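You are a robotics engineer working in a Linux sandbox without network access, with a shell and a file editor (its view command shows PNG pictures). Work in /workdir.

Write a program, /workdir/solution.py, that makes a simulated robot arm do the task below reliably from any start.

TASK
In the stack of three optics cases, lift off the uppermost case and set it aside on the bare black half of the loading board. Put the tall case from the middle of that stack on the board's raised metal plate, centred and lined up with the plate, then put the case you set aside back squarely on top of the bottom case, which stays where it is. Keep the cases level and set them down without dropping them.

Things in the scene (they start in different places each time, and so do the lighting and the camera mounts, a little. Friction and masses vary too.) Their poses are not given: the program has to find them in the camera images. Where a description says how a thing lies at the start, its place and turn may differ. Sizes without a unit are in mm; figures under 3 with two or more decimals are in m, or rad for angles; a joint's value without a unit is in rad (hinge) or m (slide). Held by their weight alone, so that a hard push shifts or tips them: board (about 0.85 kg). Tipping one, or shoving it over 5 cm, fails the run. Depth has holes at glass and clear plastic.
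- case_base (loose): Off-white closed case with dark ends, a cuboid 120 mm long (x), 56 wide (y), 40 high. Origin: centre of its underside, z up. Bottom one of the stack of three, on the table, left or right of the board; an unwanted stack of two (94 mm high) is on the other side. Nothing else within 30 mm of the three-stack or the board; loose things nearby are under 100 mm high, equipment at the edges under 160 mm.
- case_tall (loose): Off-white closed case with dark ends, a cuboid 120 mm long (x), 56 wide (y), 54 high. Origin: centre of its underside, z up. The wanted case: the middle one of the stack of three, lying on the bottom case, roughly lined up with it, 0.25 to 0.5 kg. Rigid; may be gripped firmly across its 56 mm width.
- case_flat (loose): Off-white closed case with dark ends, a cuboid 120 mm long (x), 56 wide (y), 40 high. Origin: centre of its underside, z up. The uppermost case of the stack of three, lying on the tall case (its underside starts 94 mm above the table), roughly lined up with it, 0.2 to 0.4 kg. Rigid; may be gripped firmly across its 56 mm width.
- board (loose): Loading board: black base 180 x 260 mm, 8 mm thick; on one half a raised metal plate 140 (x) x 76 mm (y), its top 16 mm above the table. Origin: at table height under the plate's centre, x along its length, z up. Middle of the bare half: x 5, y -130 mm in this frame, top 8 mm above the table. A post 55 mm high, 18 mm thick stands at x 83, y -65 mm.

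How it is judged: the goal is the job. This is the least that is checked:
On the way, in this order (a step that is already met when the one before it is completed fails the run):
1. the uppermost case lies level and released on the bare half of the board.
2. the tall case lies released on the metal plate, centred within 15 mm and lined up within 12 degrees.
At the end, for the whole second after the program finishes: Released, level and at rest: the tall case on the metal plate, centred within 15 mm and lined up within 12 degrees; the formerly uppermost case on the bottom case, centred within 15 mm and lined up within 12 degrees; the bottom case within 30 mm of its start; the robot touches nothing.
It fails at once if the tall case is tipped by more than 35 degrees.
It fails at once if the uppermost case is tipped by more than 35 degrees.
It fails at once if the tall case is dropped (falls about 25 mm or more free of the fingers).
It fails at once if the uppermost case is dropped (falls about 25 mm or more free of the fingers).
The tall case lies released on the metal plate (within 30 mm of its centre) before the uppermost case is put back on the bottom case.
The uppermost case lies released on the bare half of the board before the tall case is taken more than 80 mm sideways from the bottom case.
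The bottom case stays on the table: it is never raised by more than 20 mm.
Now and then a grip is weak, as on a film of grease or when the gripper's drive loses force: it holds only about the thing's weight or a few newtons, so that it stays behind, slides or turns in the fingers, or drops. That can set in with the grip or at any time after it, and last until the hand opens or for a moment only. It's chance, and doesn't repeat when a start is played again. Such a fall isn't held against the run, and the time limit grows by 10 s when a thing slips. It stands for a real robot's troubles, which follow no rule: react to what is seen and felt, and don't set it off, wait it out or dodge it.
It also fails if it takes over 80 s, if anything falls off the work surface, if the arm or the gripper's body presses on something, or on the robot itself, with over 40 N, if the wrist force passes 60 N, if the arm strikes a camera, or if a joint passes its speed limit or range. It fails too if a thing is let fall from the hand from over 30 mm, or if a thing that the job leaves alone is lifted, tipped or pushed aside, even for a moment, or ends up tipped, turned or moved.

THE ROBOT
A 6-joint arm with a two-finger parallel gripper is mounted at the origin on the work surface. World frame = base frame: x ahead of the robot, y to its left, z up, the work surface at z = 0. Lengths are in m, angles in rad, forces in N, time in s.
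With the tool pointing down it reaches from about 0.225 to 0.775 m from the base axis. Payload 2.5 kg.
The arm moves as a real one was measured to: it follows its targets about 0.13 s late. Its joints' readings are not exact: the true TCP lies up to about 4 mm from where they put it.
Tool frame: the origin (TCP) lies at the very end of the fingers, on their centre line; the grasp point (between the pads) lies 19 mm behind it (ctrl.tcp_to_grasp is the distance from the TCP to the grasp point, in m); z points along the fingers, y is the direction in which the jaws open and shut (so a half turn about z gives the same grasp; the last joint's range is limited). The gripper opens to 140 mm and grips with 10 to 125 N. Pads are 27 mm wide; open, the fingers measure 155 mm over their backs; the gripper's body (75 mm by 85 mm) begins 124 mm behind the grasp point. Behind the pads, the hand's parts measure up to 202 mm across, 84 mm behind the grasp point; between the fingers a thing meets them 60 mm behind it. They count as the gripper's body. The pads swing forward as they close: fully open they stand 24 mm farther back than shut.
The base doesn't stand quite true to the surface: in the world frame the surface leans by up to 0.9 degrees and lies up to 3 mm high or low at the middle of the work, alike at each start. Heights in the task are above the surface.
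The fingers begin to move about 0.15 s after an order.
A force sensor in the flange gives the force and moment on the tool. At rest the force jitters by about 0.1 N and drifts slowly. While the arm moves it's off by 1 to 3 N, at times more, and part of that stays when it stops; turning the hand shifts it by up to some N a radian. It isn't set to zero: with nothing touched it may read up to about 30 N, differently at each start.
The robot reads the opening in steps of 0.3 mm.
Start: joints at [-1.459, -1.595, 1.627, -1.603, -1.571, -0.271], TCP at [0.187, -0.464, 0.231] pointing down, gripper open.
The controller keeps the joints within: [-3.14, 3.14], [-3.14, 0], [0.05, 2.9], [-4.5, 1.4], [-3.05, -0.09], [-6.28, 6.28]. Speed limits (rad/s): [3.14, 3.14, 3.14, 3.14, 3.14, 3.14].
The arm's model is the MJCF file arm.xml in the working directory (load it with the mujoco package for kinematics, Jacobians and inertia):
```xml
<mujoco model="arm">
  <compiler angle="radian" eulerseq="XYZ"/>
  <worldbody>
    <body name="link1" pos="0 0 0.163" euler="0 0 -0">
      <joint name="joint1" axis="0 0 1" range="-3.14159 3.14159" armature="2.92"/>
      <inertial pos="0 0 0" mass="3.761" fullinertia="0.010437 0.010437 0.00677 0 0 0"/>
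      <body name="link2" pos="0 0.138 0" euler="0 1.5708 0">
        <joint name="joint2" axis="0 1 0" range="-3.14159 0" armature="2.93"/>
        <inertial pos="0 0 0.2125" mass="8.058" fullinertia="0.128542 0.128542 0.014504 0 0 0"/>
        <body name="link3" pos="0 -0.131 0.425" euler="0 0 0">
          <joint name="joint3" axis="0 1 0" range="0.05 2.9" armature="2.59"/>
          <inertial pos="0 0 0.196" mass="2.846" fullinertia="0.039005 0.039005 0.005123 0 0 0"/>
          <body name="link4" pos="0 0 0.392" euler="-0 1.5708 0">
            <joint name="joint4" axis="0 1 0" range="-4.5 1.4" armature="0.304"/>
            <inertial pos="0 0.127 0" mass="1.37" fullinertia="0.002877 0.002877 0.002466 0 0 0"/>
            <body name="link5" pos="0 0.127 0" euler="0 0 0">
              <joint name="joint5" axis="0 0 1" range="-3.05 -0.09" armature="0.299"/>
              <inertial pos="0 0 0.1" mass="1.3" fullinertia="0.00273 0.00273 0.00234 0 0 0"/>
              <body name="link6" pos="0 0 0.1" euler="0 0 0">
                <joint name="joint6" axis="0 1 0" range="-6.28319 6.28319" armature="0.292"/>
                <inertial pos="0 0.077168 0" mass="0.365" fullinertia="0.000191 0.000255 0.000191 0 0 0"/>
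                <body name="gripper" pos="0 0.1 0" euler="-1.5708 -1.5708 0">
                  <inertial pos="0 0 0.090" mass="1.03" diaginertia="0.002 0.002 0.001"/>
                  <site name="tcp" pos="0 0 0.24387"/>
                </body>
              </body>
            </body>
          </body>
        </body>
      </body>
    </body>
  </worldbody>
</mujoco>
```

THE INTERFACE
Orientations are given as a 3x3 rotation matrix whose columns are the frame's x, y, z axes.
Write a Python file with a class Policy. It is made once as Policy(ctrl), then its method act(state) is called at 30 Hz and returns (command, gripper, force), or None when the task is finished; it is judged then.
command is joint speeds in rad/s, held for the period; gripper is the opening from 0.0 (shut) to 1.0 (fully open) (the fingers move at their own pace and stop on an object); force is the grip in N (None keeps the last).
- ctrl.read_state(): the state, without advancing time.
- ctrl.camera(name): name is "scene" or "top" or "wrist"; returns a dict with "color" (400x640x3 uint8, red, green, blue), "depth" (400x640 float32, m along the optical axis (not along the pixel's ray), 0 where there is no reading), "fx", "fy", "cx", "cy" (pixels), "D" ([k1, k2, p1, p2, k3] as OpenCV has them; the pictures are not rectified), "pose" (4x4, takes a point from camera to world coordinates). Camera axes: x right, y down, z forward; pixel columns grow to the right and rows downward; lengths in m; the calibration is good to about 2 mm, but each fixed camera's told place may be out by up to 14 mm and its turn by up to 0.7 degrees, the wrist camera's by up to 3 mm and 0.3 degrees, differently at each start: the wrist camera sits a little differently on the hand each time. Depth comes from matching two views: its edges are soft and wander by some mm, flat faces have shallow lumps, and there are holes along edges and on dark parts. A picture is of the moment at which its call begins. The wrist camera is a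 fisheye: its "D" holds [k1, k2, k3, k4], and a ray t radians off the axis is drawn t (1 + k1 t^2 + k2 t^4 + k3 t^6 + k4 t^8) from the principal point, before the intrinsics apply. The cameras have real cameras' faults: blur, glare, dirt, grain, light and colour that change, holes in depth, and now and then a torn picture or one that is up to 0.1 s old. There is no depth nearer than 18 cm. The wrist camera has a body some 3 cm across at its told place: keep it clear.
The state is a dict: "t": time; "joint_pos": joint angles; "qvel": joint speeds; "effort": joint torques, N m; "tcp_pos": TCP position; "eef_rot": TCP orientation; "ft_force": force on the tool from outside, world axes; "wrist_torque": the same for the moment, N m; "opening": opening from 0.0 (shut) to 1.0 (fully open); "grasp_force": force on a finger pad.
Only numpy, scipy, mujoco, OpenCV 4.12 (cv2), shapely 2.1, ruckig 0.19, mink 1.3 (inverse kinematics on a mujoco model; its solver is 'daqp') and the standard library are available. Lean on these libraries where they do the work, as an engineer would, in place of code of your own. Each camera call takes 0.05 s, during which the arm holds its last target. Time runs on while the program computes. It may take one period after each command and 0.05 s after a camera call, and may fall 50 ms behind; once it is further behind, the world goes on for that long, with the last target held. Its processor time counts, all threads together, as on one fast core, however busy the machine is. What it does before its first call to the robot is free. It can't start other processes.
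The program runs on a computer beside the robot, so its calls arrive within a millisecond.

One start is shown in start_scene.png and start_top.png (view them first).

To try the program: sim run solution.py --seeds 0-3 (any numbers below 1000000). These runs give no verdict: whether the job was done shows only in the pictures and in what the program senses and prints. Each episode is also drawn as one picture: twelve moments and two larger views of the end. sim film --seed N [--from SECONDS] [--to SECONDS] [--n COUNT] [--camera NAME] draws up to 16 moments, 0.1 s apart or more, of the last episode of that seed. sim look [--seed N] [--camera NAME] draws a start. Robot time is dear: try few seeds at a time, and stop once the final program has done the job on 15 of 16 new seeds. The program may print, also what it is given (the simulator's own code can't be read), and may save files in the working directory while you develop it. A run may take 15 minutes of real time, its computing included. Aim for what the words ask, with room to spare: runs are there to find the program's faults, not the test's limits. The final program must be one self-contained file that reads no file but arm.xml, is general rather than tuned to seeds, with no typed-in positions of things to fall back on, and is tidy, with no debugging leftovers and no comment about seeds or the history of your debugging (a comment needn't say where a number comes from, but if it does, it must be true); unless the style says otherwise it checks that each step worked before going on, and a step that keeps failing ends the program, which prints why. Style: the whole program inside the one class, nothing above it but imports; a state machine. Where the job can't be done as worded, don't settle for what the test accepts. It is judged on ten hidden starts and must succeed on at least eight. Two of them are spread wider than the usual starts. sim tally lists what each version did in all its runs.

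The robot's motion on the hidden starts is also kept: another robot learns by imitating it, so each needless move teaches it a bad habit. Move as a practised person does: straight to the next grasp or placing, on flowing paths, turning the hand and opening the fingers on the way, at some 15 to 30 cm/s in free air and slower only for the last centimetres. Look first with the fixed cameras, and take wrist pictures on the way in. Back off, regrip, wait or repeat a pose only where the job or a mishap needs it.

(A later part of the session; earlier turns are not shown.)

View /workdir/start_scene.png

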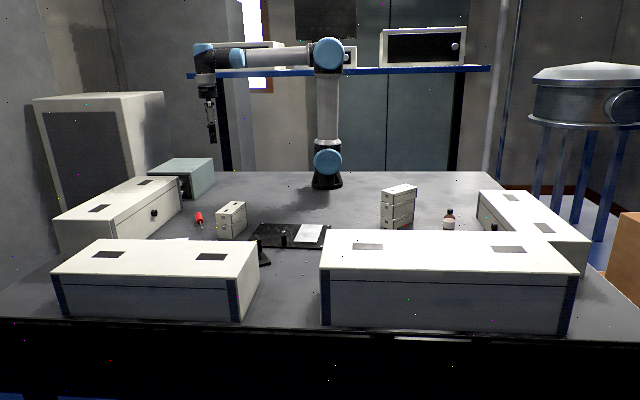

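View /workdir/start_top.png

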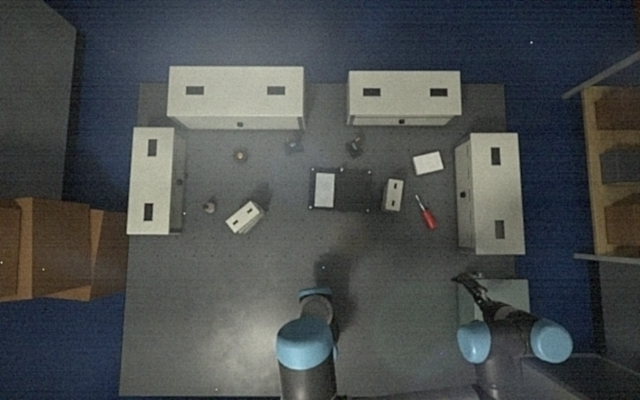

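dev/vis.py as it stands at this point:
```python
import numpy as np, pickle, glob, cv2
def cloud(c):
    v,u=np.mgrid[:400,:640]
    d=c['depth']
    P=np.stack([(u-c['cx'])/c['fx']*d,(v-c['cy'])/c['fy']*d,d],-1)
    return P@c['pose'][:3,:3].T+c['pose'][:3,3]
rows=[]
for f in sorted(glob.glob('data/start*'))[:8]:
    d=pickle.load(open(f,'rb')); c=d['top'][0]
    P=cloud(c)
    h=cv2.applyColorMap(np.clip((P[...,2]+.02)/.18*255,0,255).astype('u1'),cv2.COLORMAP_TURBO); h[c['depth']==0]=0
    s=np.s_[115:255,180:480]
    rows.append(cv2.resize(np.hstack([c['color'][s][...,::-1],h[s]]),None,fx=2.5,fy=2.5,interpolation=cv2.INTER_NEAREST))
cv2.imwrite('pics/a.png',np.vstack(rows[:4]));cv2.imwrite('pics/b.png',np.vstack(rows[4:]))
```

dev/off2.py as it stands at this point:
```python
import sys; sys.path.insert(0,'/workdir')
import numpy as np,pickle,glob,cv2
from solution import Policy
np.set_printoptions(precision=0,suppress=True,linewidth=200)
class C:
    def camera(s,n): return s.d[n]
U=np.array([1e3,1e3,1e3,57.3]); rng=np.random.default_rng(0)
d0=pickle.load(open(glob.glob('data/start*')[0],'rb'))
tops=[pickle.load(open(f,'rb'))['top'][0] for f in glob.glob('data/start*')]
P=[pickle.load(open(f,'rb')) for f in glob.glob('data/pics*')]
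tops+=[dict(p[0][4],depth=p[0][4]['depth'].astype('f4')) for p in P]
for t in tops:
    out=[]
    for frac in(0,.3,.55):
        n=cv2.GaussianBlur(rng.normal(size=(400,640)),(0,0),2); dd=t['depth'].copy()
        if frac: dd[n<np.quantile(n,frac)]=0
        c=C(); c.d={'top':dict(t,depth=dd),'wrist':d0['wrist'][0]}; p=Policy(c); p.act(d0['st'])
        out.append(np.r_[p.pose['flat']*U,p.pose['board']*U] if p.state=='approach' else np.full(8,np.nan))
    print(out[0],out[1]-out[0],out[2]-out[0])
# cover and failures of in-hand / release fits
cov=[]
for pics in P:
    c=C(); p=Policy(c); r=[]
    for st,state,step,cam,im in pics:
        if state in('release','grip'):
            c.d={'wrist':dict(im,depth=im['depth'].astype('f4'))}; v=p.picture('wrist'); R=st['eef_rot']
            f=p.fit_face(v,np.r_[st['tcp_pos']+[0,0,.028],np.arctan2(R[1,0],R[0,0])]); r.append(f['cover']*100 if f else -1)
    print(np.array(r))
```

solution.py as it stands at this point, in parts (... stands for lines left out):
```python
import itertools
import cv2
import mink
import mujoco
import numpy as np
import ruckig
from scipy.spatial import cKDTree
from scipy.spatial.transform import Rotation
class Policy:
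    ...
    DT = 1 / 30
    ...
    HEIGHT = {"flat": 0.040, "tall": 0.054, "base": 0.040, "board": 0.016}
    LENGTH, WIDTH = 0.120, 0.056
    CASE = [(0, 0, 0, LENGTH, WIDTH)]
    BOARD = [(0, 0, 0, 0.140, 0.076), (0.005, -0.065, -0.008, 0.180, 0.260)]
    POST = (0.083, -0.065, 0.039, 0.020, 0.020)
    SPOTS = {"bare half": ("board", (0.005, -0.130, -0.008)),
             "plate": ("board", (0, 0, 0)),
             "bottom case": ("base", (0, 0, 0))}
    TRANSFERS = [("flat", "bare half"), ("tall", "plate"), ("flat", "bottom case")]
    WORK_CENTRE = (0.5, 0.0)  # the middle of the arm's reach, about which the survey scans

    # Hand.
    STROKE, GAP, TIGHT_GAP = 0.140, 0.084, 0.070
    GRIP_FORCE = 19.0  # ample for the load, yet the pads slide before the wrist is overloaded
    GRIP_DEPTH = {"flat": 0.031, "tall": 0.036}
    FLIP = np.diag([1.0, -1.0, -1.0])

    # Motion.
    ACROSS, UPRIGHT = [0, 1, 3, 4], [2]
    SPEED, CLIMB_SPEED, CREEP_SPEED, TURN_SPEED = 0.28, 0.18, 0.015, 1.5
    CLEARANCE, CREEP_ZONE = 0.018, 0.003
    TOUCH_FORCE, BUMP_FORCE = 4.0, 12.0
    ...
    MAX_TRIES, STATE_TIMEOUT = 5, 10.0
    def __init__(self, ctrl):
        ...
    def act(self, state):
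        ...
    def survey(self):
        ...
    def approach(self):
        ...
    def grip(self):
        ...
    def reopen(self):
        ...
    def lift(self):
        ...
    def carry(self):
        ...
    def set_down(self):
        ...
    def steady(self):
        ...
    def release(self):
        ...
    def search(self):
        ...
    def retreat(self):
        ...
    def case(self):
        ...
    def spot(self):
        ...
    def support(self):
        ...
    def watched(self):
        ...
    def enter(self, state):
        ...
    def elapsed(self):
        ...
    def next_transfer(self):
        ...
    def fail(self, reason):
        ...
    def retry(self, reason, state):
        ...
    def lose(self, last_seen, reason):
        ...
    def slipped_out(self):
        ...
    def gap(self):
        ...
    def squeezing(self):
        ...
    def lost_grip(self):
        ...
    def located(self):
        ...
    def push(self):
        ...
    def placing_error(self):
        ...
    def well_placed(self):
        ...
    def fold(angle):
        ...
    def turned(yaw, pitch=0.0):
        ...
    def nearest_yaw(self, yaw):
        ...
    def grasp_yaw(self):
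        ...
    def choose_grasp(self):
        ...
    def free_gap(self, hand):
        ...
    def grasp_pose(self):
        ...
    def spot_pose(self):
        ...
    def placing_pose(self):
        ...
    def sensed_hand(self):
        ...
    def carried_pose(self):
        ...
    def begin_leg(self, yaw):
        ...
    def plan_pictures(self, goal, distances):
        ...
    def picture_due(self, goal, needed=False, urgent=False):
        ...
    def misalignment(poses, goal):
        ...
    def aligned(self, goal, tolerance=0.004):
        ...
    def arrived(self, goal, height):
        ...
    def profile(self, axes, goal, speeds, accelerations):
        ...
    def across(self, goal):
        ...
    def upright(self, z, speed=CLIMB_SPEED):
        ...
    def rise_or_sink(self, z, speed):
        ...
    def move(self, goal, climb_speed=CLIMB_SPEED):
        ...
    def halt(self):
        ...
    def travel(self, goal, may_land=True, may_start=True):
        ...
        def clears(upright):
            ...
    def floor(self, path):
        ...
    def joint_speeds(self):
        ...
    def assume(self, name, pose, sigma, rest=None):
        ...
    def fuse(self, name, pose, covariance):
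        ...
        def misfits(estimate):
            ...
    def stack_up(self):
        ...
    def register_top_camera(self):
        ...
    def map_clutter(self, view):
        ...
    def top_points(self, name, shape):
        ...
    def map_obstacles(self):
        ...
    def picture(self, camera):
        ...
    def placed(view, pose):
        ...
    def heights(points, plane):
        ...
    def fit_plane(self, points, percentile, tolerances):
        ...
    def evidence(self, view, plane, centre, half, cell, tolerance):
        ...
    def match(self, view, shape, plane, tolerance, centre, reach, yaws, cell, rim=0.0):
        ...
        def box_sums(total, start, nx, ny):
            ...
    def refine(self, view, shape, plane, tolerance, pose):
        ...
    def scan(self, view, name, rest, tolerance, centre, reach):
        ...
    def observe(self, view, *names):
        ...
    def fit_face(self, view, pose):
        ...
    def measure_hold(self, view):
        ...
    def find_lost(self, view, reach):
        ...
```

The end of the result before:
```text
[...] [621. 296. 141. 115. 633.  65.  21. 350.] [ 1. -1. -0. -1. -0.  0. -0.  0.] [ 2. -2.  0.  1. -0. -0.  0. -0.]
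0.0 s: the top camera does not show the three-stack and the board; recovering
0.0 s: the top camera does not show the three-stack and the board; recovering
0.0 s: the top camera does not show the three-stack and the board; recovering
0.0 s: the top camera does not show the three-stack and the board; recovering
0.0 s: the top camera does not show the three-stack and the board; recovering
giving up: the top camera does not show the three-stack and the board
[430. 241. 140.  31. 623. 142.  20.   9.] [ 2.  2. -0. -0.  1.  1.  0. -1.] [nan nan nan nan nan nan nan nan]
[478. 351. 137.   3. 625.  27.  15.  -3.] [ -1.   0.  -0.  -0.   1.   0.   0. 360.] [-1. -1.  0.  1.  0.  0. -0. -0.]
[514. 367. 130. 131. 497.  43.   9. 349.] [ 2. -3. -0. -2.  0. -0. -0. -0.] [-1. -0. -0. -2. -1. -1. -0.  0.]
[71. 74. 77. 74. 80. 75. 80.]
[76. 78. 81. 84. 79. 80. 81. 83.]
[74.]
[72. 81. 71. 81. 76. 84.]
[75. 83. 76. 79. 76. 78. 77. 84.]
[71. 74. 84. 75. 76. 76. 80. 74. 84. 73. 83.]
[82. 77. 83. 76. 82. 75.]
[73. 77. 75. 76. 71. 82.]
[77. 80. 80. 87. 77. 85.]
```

```bash
cd /workdir; sim run solution.py --seeds 100-107
```

```text
seed 100: ran (21.53 s, 0.37 s of it while the program computed)
  peaks (forces smoothed over 0.04 s; joint_speed as a share of its limit): {'wrist_N': 11.73, 'joint_speed': 0.22}
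  printed:
    8.2 s: the flat case lies on the bare half, 1.4 mm and 0.3 degrees off
    14.2 s: the tall case lies on the plate, 1.6 mm and 0.4 degrees off
    19.4 s: the flat case lies on the bottom case, 1.7 mm and 0.1 degrees off
    done: the tall case is on the plate and the uppermost case on the bottom case
seed 101: ran (19.94 s, 0.31 s of it while the program computed)
  peaks (forces smoothed over 0.04 s; joint_speed as a share of its limit): {'wrist_N': 12.87, 'joint_speed': 0.18}
  printed:
    6.7 s: the flat case lies on the bare half, 1.4 mm and 0.2 degrees off
    12.9 s: the tall case lies on the plate, 0.9 mm and 0.6 degrees off
    17.8 s: the flat case lies on the bottom case, 0.4 mm and 0.7 degrees off
    done: the tall case is on the plate and the uppermost case on the bottom case
seed 102: ran (20.53 s, 0.3 s of it while the program computed)
  peaks (forces smoothed over 0.04 s; joint_speed as a share of its limit): {'wrist_N': 11.26, 'joint_speed': 0.22}
  printed:
    6.7 s: the flat case lies on the bare half, 2.4 mm and 0.1 degrees off
    13.3 s: the tall case lies on the plate, 1.3 mm and 1.0 degrees off
    18.4 s: the flat case lies on the bottom case, 0.7 mm and 0.0 degrees off
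    done: the tall case is on the plate and the uppermost case on the bottom case
seed 103: ran (20.55 s, 0.32 s of it while the program computed)
  peaks (forces smoothed over 0.04 s; joint_speed as a share of its limit): {'wrist_N': 8.83, 'joint_speed': 0.57}
  printed:
    7.5 s: the flat case lies on the bare half, 0.2 mm and 1.2 degrees off
    13.2 s: the tall case lies on the plate, 1.0 mm and 1.4 degrees off
    18.4 s: the flat case lies on the bottom case, 0.4 mm and 0.0 degrees off
    done: the tall case is on the plate and the uppermost case on the bottom case
seed 104: ran (20.07 s, 0.24 s of it while the program computed)
  peaks (forces smoothed over 0.04 s; joint_speed as a share of its limit): {'wrist_N': 10.31, 'joint_speed': 0.55}
  printed:
    7.4 s: the flat case lies on the bare half, 0.7 mm and 0.6 degrees off
    12.8 s: the tall case lies on the plate, 0.3 mm and 0.0 degrees off
    17.9 s: the flat case lies on the bottom case, 0.6 mm and 0.9 degrees off
    done: the tall case is on the plate and the uppermost case on the bottom case
seed 105: ran (17.99 s, 0.31 s of it while the program computed)
  peaks (forces smoothed over 0.04 s; joint_speed as a share of its limit): {'wrist_N': 10.46, 'joint_speed': 0.47}
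  printed:
    5.9 s: the flat case lies on the bare half, 0.1 mm and 0.3 degrees off
    11.2 s: the tall case lies on the plate, 1.3 mm and 0.1 degrees off
    15.8 s: the flat case lies on the bottom case, 0.7 mm and 1.3 degrees off
    done: the tall case is on the plate and the uppermost case on the bottom case
seed 106: ran (21.87 s, 0.3 s of it while the program computed)
  peaks (forces smoothed over 0.04 s; joint_speed as a share of its limit): {'wrist_N': 7.66, 'joint_speed': 0.43}
  printed:
    8.5 s: the flat case lies on the bare half, 1.1 mm and 0.6 degrees off
    14.4 s: the tall case lies on the plate, 0.6 mm and 0.1 degrees off
    19.7 s: the flat case lies on the bottom case, 1.5 mm and 0.2 degrees off
    done: the tall case is on the plate and the uppermost case on the bottom case
seed 107: ran (21.58 s, 0.27 s of it while the program computed)
  peaks (forces smoothed over 0.04 s; joint_speed as a share of its limit): {'wrist_N': 16.33, 'joint_speed': 0.2}
  printed:
    3.2 s: the grip on the flat case is weak; recovering
    7.8 s: the flat case lies on the bare half, 0.8 mm and 1.2 degrees off
    14.2 s: the tall case lies on the plate, 1.0 mm and 1.9 degrees off
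    19.4 s: the flat case lies on the bottom case, 0.4 mm and 0.4 degrees off
    done: the tall case is on the plate and the uppermost case on the bottom case
seed 100 drawn, picture: /workdir/pics/film_41_100.png
seed 101 drawn, picture: /workdir/pics/film_41_101.png
seed 102 drawn, picture: /workdir/pics/film_41_102.png
seed 103 drawn, picture: /workdir/pics/film_41_103.png
seed 104 drawn, picture: /workdir/pics/film_41_104.png
seed 105 drawn, picture: /workdir/pics/film_41_105.png
seed 106 drawn, picture: /workdir/pics/film_41_106.png
seed 107 drawn, picture: /workdir/pics/film_41_107.png
8 run
```

```bash
cd /workdir; sim run solution.py --seeds 108-115 | tee /tmp/o; python - <<'E'
import cv2,numpy as np,glob
for n,r in(('a',range(100,108)),('b',range(108,116))):
    T=[]
    for s in r:
        im=cv2.imread(sorted(glob.glob('pics/film_*_%d.png'%s))[-1])[675:]
        t=np.hstack([cv2.resize(im[160:310,240:360],(288,360)),cv2.resize(im[110:290,760:1050],(580,360))]); cv2.putText(t,str(s),(5,20),0,.7,(0,255,255),2); T.append(t)
    cv2.imwrite('pics/%s.png'%n,np.vstack([np.hstack(T[i:i+2]) for i in range(0,8,2)]))
E
```

View /workdir/pics/a.png

View /workdir/pics/b.png

```text
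seed 108: ran (19.69 s, 0.31 s of it while the program computed)
  peaks (forces smoothed over 0.04 s; joint_speed as a share of its limit): {'wrist_N': 9.53, 'joint_speed': 0.37}
  printed:
    6.5 s: the flat case lies on the bare half, 0.8 mm and 0.7 degrees off
    12.6 s: the tall case lies on the plate, 0.2 mm and 0.4 degrees off
    17.5 s: the flat case lies on the bottom case, 1.0 mm and 0.3 degrees off
    done: the tall case is on the plate and the uppermost case on the bottom case
seed 109: ran (23.85 s, 0.32 s of it while the program computed)
  peaks (forces smoothed over 0.04 s; joint_speed as a share of its limit): {'wrist_N': 7.73, 'joint_speed': 0.29}
  printed:
    9.0 s: the flat case lies on the bare half, 1.1 mm and 0.6 degrees off
    15.8 s: the tall case lies on the plate, 0.5 mm and 0.5 degrees off
    21.7 s: the flat case lies on the bottom case, 0.7 mm and 0.6 degrees off
    done: the tall case is on the plate and the uppermost case on the bottom case
seed 110: ran (21.14 s, 0.29 s of it while the program computed)
  peaks (forces smoothed over 0.04 s; joint_speed as a share of its limit): {'wrist_N': 11.63, 'joint_speed': 0.26}
  printed:
    8.4 s: the flat case lies on the bare half, 0.2 mm and 0.2 degrees off
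    13.7 s: the tall case lies on the plate, 0.4 mm and 1.0 degrees off
    19.0 s: the flat case lies on the bottom case, 0.4 mm and 1.0 degrees off
    done: the tall case is on the plate and the uppermost case on the bottom case
seed 111: ran (22.43 s, 0.28 s of it while the program computed)
  peaks (forces smoothed over 0.04 s; joint_speed as a share of its limit): {'wrist_N': 8.32, 'joint_speed': 0.38}
  printed:
    8.6 s: the flat case lies on the bare half, 1.1 mm and 0.3 degrees off
    14.7 s: the tall case lies on the plate, 1.4 mm and 0.3 degrees off
    20.3 s: the flat case lies on the bottom case, 0.7 mm and 0.6 degrees off
    done: the tall case is on the plate and the uppermost case on the bottom case
seed 112: ran (21.43 s, 0.23 s of it while the program computed)
  peaks (forces smoothed over 0.04 s; joint_speed as a share of its limit): {'wrist_N': 7.76, 'joint_speed': 0.32}
  printed:
    8.2 s: the flat case lies on the bare half, 0.9 mm and 1.1 degrees off
    13.9 s: the tall case lies on the plate, 0.2 mm and 0.8 degrees off
    19.3 s: the flat case lies on the bottom case, 0.3 mm and 0.0 degrees off
    done: the tall case is on the plate and the uppermost case on the bottom case
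seed 113: ran (21.08 s, 0.3 s of it while the program computed)
  peaks (forces smoothed over 0.04 s; joint_speed as a share of its limit): {'wrist_N': 13.83, 'joint_speed': 0.36}
  printed:
    6.7 s: the flat case lies on the bare half, 1.7 mm and 1.0 degrees off
    13.6 s: the tall case lies on the plate, 0.6 mm and 0.6 degrees off
    18.9 s: the flat case lies on the bottom case, 0.9 mm and 0.3 degrees off
    done: the tall case is on the plate and the uppermost case on the bottom case
seed 114: ran (20.38 s, 0.32 s of it while the program computed)
  peaks (forces smoothed over 0.04 s; joint_speed as a share of its limit): {'wrist_N': 15.15, 'joint_speed': 0.26}
  printed:
    7.8 s: the flat case lies on the bare half, 0.3 mm and 0.5 degrees off
    13.0 s: the tall case lies on the plate, 0.8 mm and 0.8 degrees off
    18.2 s: the flat case lies on the bottom case, 0.9 mm and 0.2 degrees off
    done: the tall case is on the plate and the uppermost case on the bottom case
seed 115: ran (19.05 s, 0.32 s of it while the program computed)
  peaks (forces smoothed over 0.04 s; joint_speed as a share of its limit): {'wrist_N': 10.53, 'joint_speed': 0.44}
  printed:
    6.5 s: the flat case lies on the bare half, 0.4 mm and 0.3 degrees off
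    12.1 s: the tall case lies on the plate, 0.3 mm and 1.2 degrees off
    16.9 s: the flat case lies on the bottom case, 1.5 mm and 0.4 degrees off
    done: the tall case is on the plate and the uppermost case on the bottom case
seed 108 drawn, picture: /workdir/pics/film_49_108.png
seed 109 drawn, picture: /workdir/pics/film_49_109.png
seed 110 drawn, picture: /workdir/pics/film_49_110.png
seed 111 drawn, picture: /workdir/pics/film_49_111.png
seed 112 drawn, picture: /workdir/pics/film_49_112.png
seed 113 drawn, picture: /workdir/pics/film_49_113.png
seed 114 drawn, picture: /workdir/pics/film_49_114.png
seed 115 drawn, picture: /workdir/pics/film_49_115.png
8 run
```

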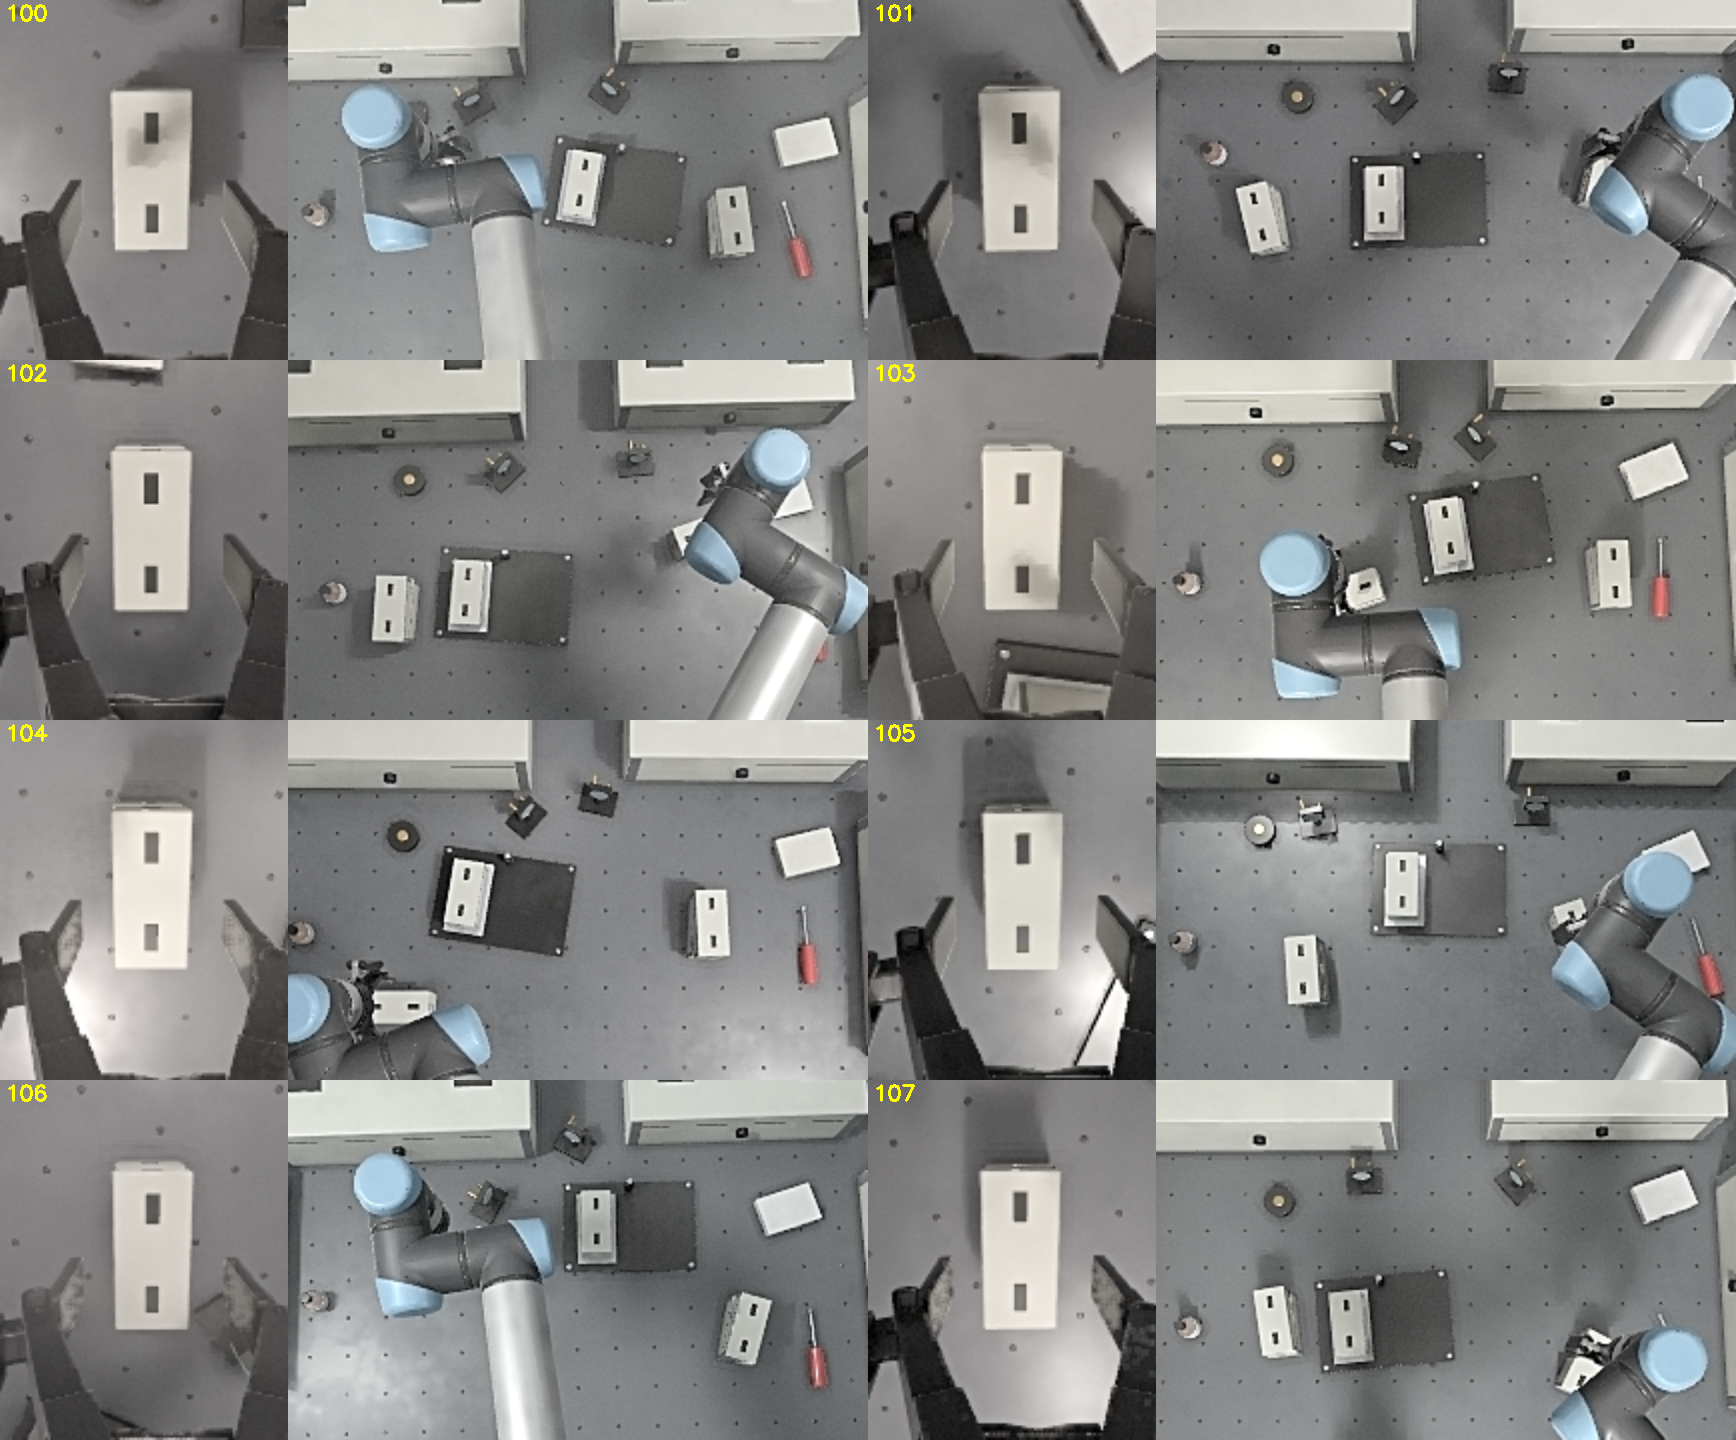

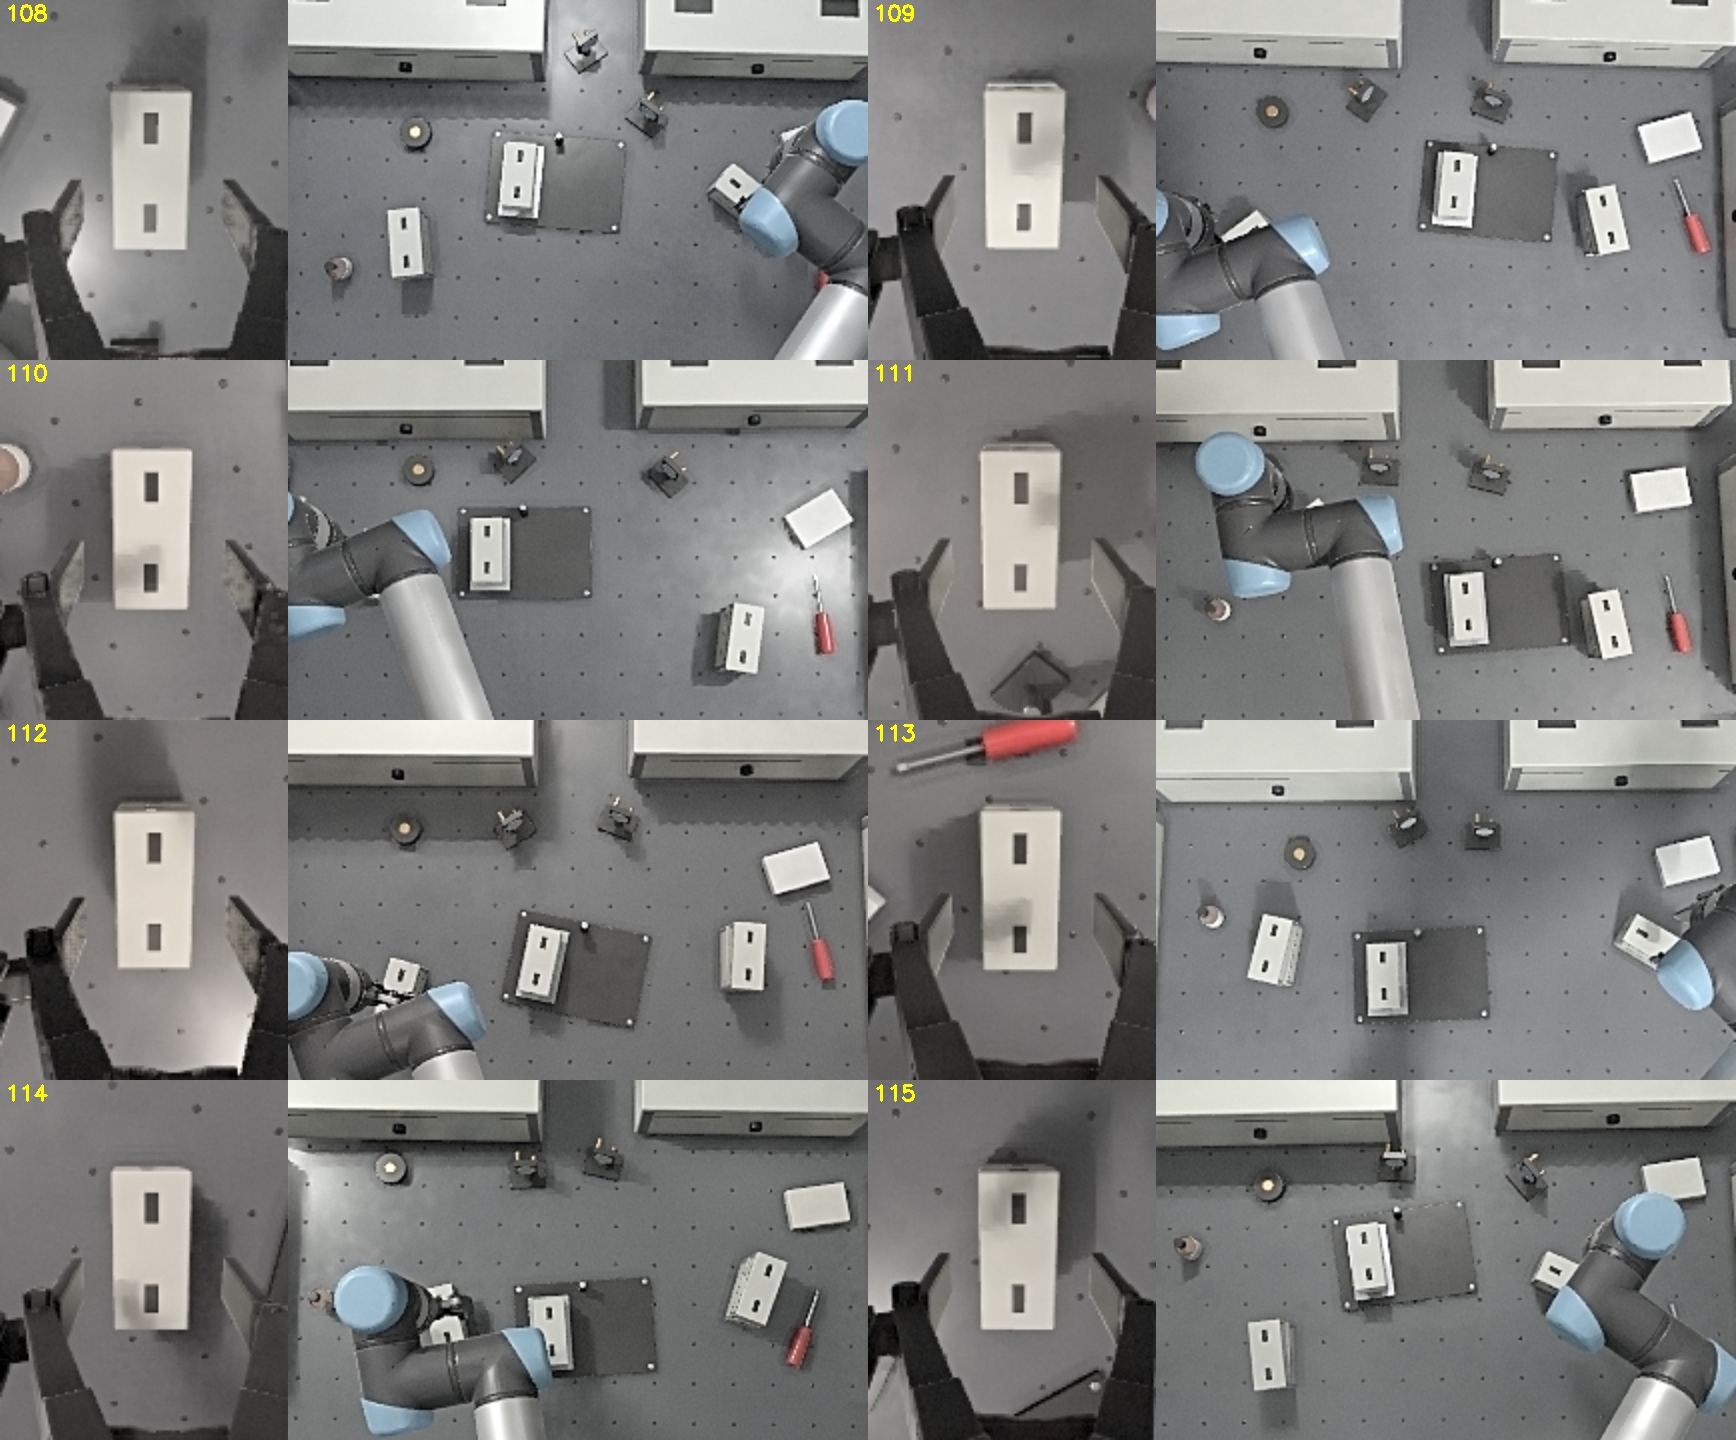

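```bash
cd /workdir; cp solution.py /tmp/tested.py; sed -i 's/  # ample for the load, yet the pads slide before the wrist is overloaded/  # a few times the weight of a case/' solution.py
python - <<'E'
import ast,sys,glob,pickle,numpy as np
print('same code:',ast.dump(ast.parse(open('/tmp/tested.py').read()))==ast.dump(ast.parse(open('solution.py').read())))
from solution import Policy
np.set_printoptions(precision=3,suppress=True)
class C:
    def camera(s,n): return s.d[n]
d0=pickle.load(open(glob.glob('data/start*')[0],'rb'))
for f in sorted(glob.glob('data/pics*')):
    pics=pickle.load(open(f,'rb')); F=lambda im:dict(im,depth=im['depth'].astype('f4'))
    S=[p for p in pics if p[1]=='search' and p[3]=='wrist' and p[2]==0]
    if not S: continue
    c=C(); c.d={'top':F(pics[0][4]),'wrist':d0['wrist'][0]}; p=Policy(c); p.act(d0['st'])
    st=S[0][0]; c.d['wrist']=F(S[0][4]); T=[q for q in pics if q[1]=='search' and q[3]=='top']
    if T: c.d['top']=F(T[0][4])
    p.now=st; p.hand=p.sensed_hand(); p.velocity[:]=0; p.acceleration[:]=0; p.arm.update(st['joint_pos'])
    p.lose(np.r_[st['tcp_pos']-[0,0,.028],p.hand[3]],'replay')
    for i in range(200):
        if p.act(dict(st,t=st['t']+i/30)) is None or p.state!='search': break
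    print(f[-10:],p.state,p.pose['flat'])
E
sim tally | tail -30; grep -n -i 'seed\|debug' solution.py; rm -rf data __pycache__
```

```text
same code: True
8.0 s: replay; recovering
882402.pkl approach [ 0.521 -0.049  0.049  2.366]
6.2 s: replay; recovering
giving up: the flat case is not found lying upright
194676.pkl done [ 0.509 -0.034  0.131 -0.548]
7.3 s: replay; recovering
723493.pkl approach [0.63  0.021 0.047 2.952]
7.9 s: replay; recovering
638664.pkl approach [0.53  0.005 0.049 2.539]
version 1, dev/grab.py: 8 runs, on seeds 0-7; peak wrist force 0 N, highest fall 0 mm, largest shift of a thing to be left alone 0 mm
version 2, dev/survey.py: 3 runs, on seeds 0-2; peak wrist force 3 N, highest fall 0 mm, largest shift of a thing to be left alone 0 mm
version 3, dev/logged.py: 2 runs, on seeds 0-1; peak wrist force 20 N, highest fall 0 mm, largest shift of a thing to be left alone 0 mm
version 4, dev/logged.py: 4 runs, on seeds 0,2,6-7; peak wrist force 15 N, highest fall 0 mm, largest shift of a thing to be left alone 0 mm
version 5, dev/logged.py: 4 runs, on seeds 10-13; peak wrist force 45 N, highest fall 75 mm, largest shift of a thing to be left alone 5 mm
version 6, dev/logged.py: 4 runs, on seeds 10,12,14-15; peak wrist force 66 N, highest fall 68 mm, largest shift of a thing to be left alone 0 mm
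version 7, dev/logged.py: 4 runs, on seeds 12,14-16; peak wrist force 66 N, highest fall 76 mm, largest shift of a thing to be left alone 3 mm
version 8, dev/logged.py: 4 runs, on seeds 16-19; peak wrist force 14 N, highest fall 4 mm, largest shift of a thing to be left alone 0 mm
version 9, solution.py: 16 runs, on seeds 100-115; peak wrist force 16 N, highest fall 0 mm, largest shift of a thing to be left alone 0 mm
The program as it stands hasn't run.
```

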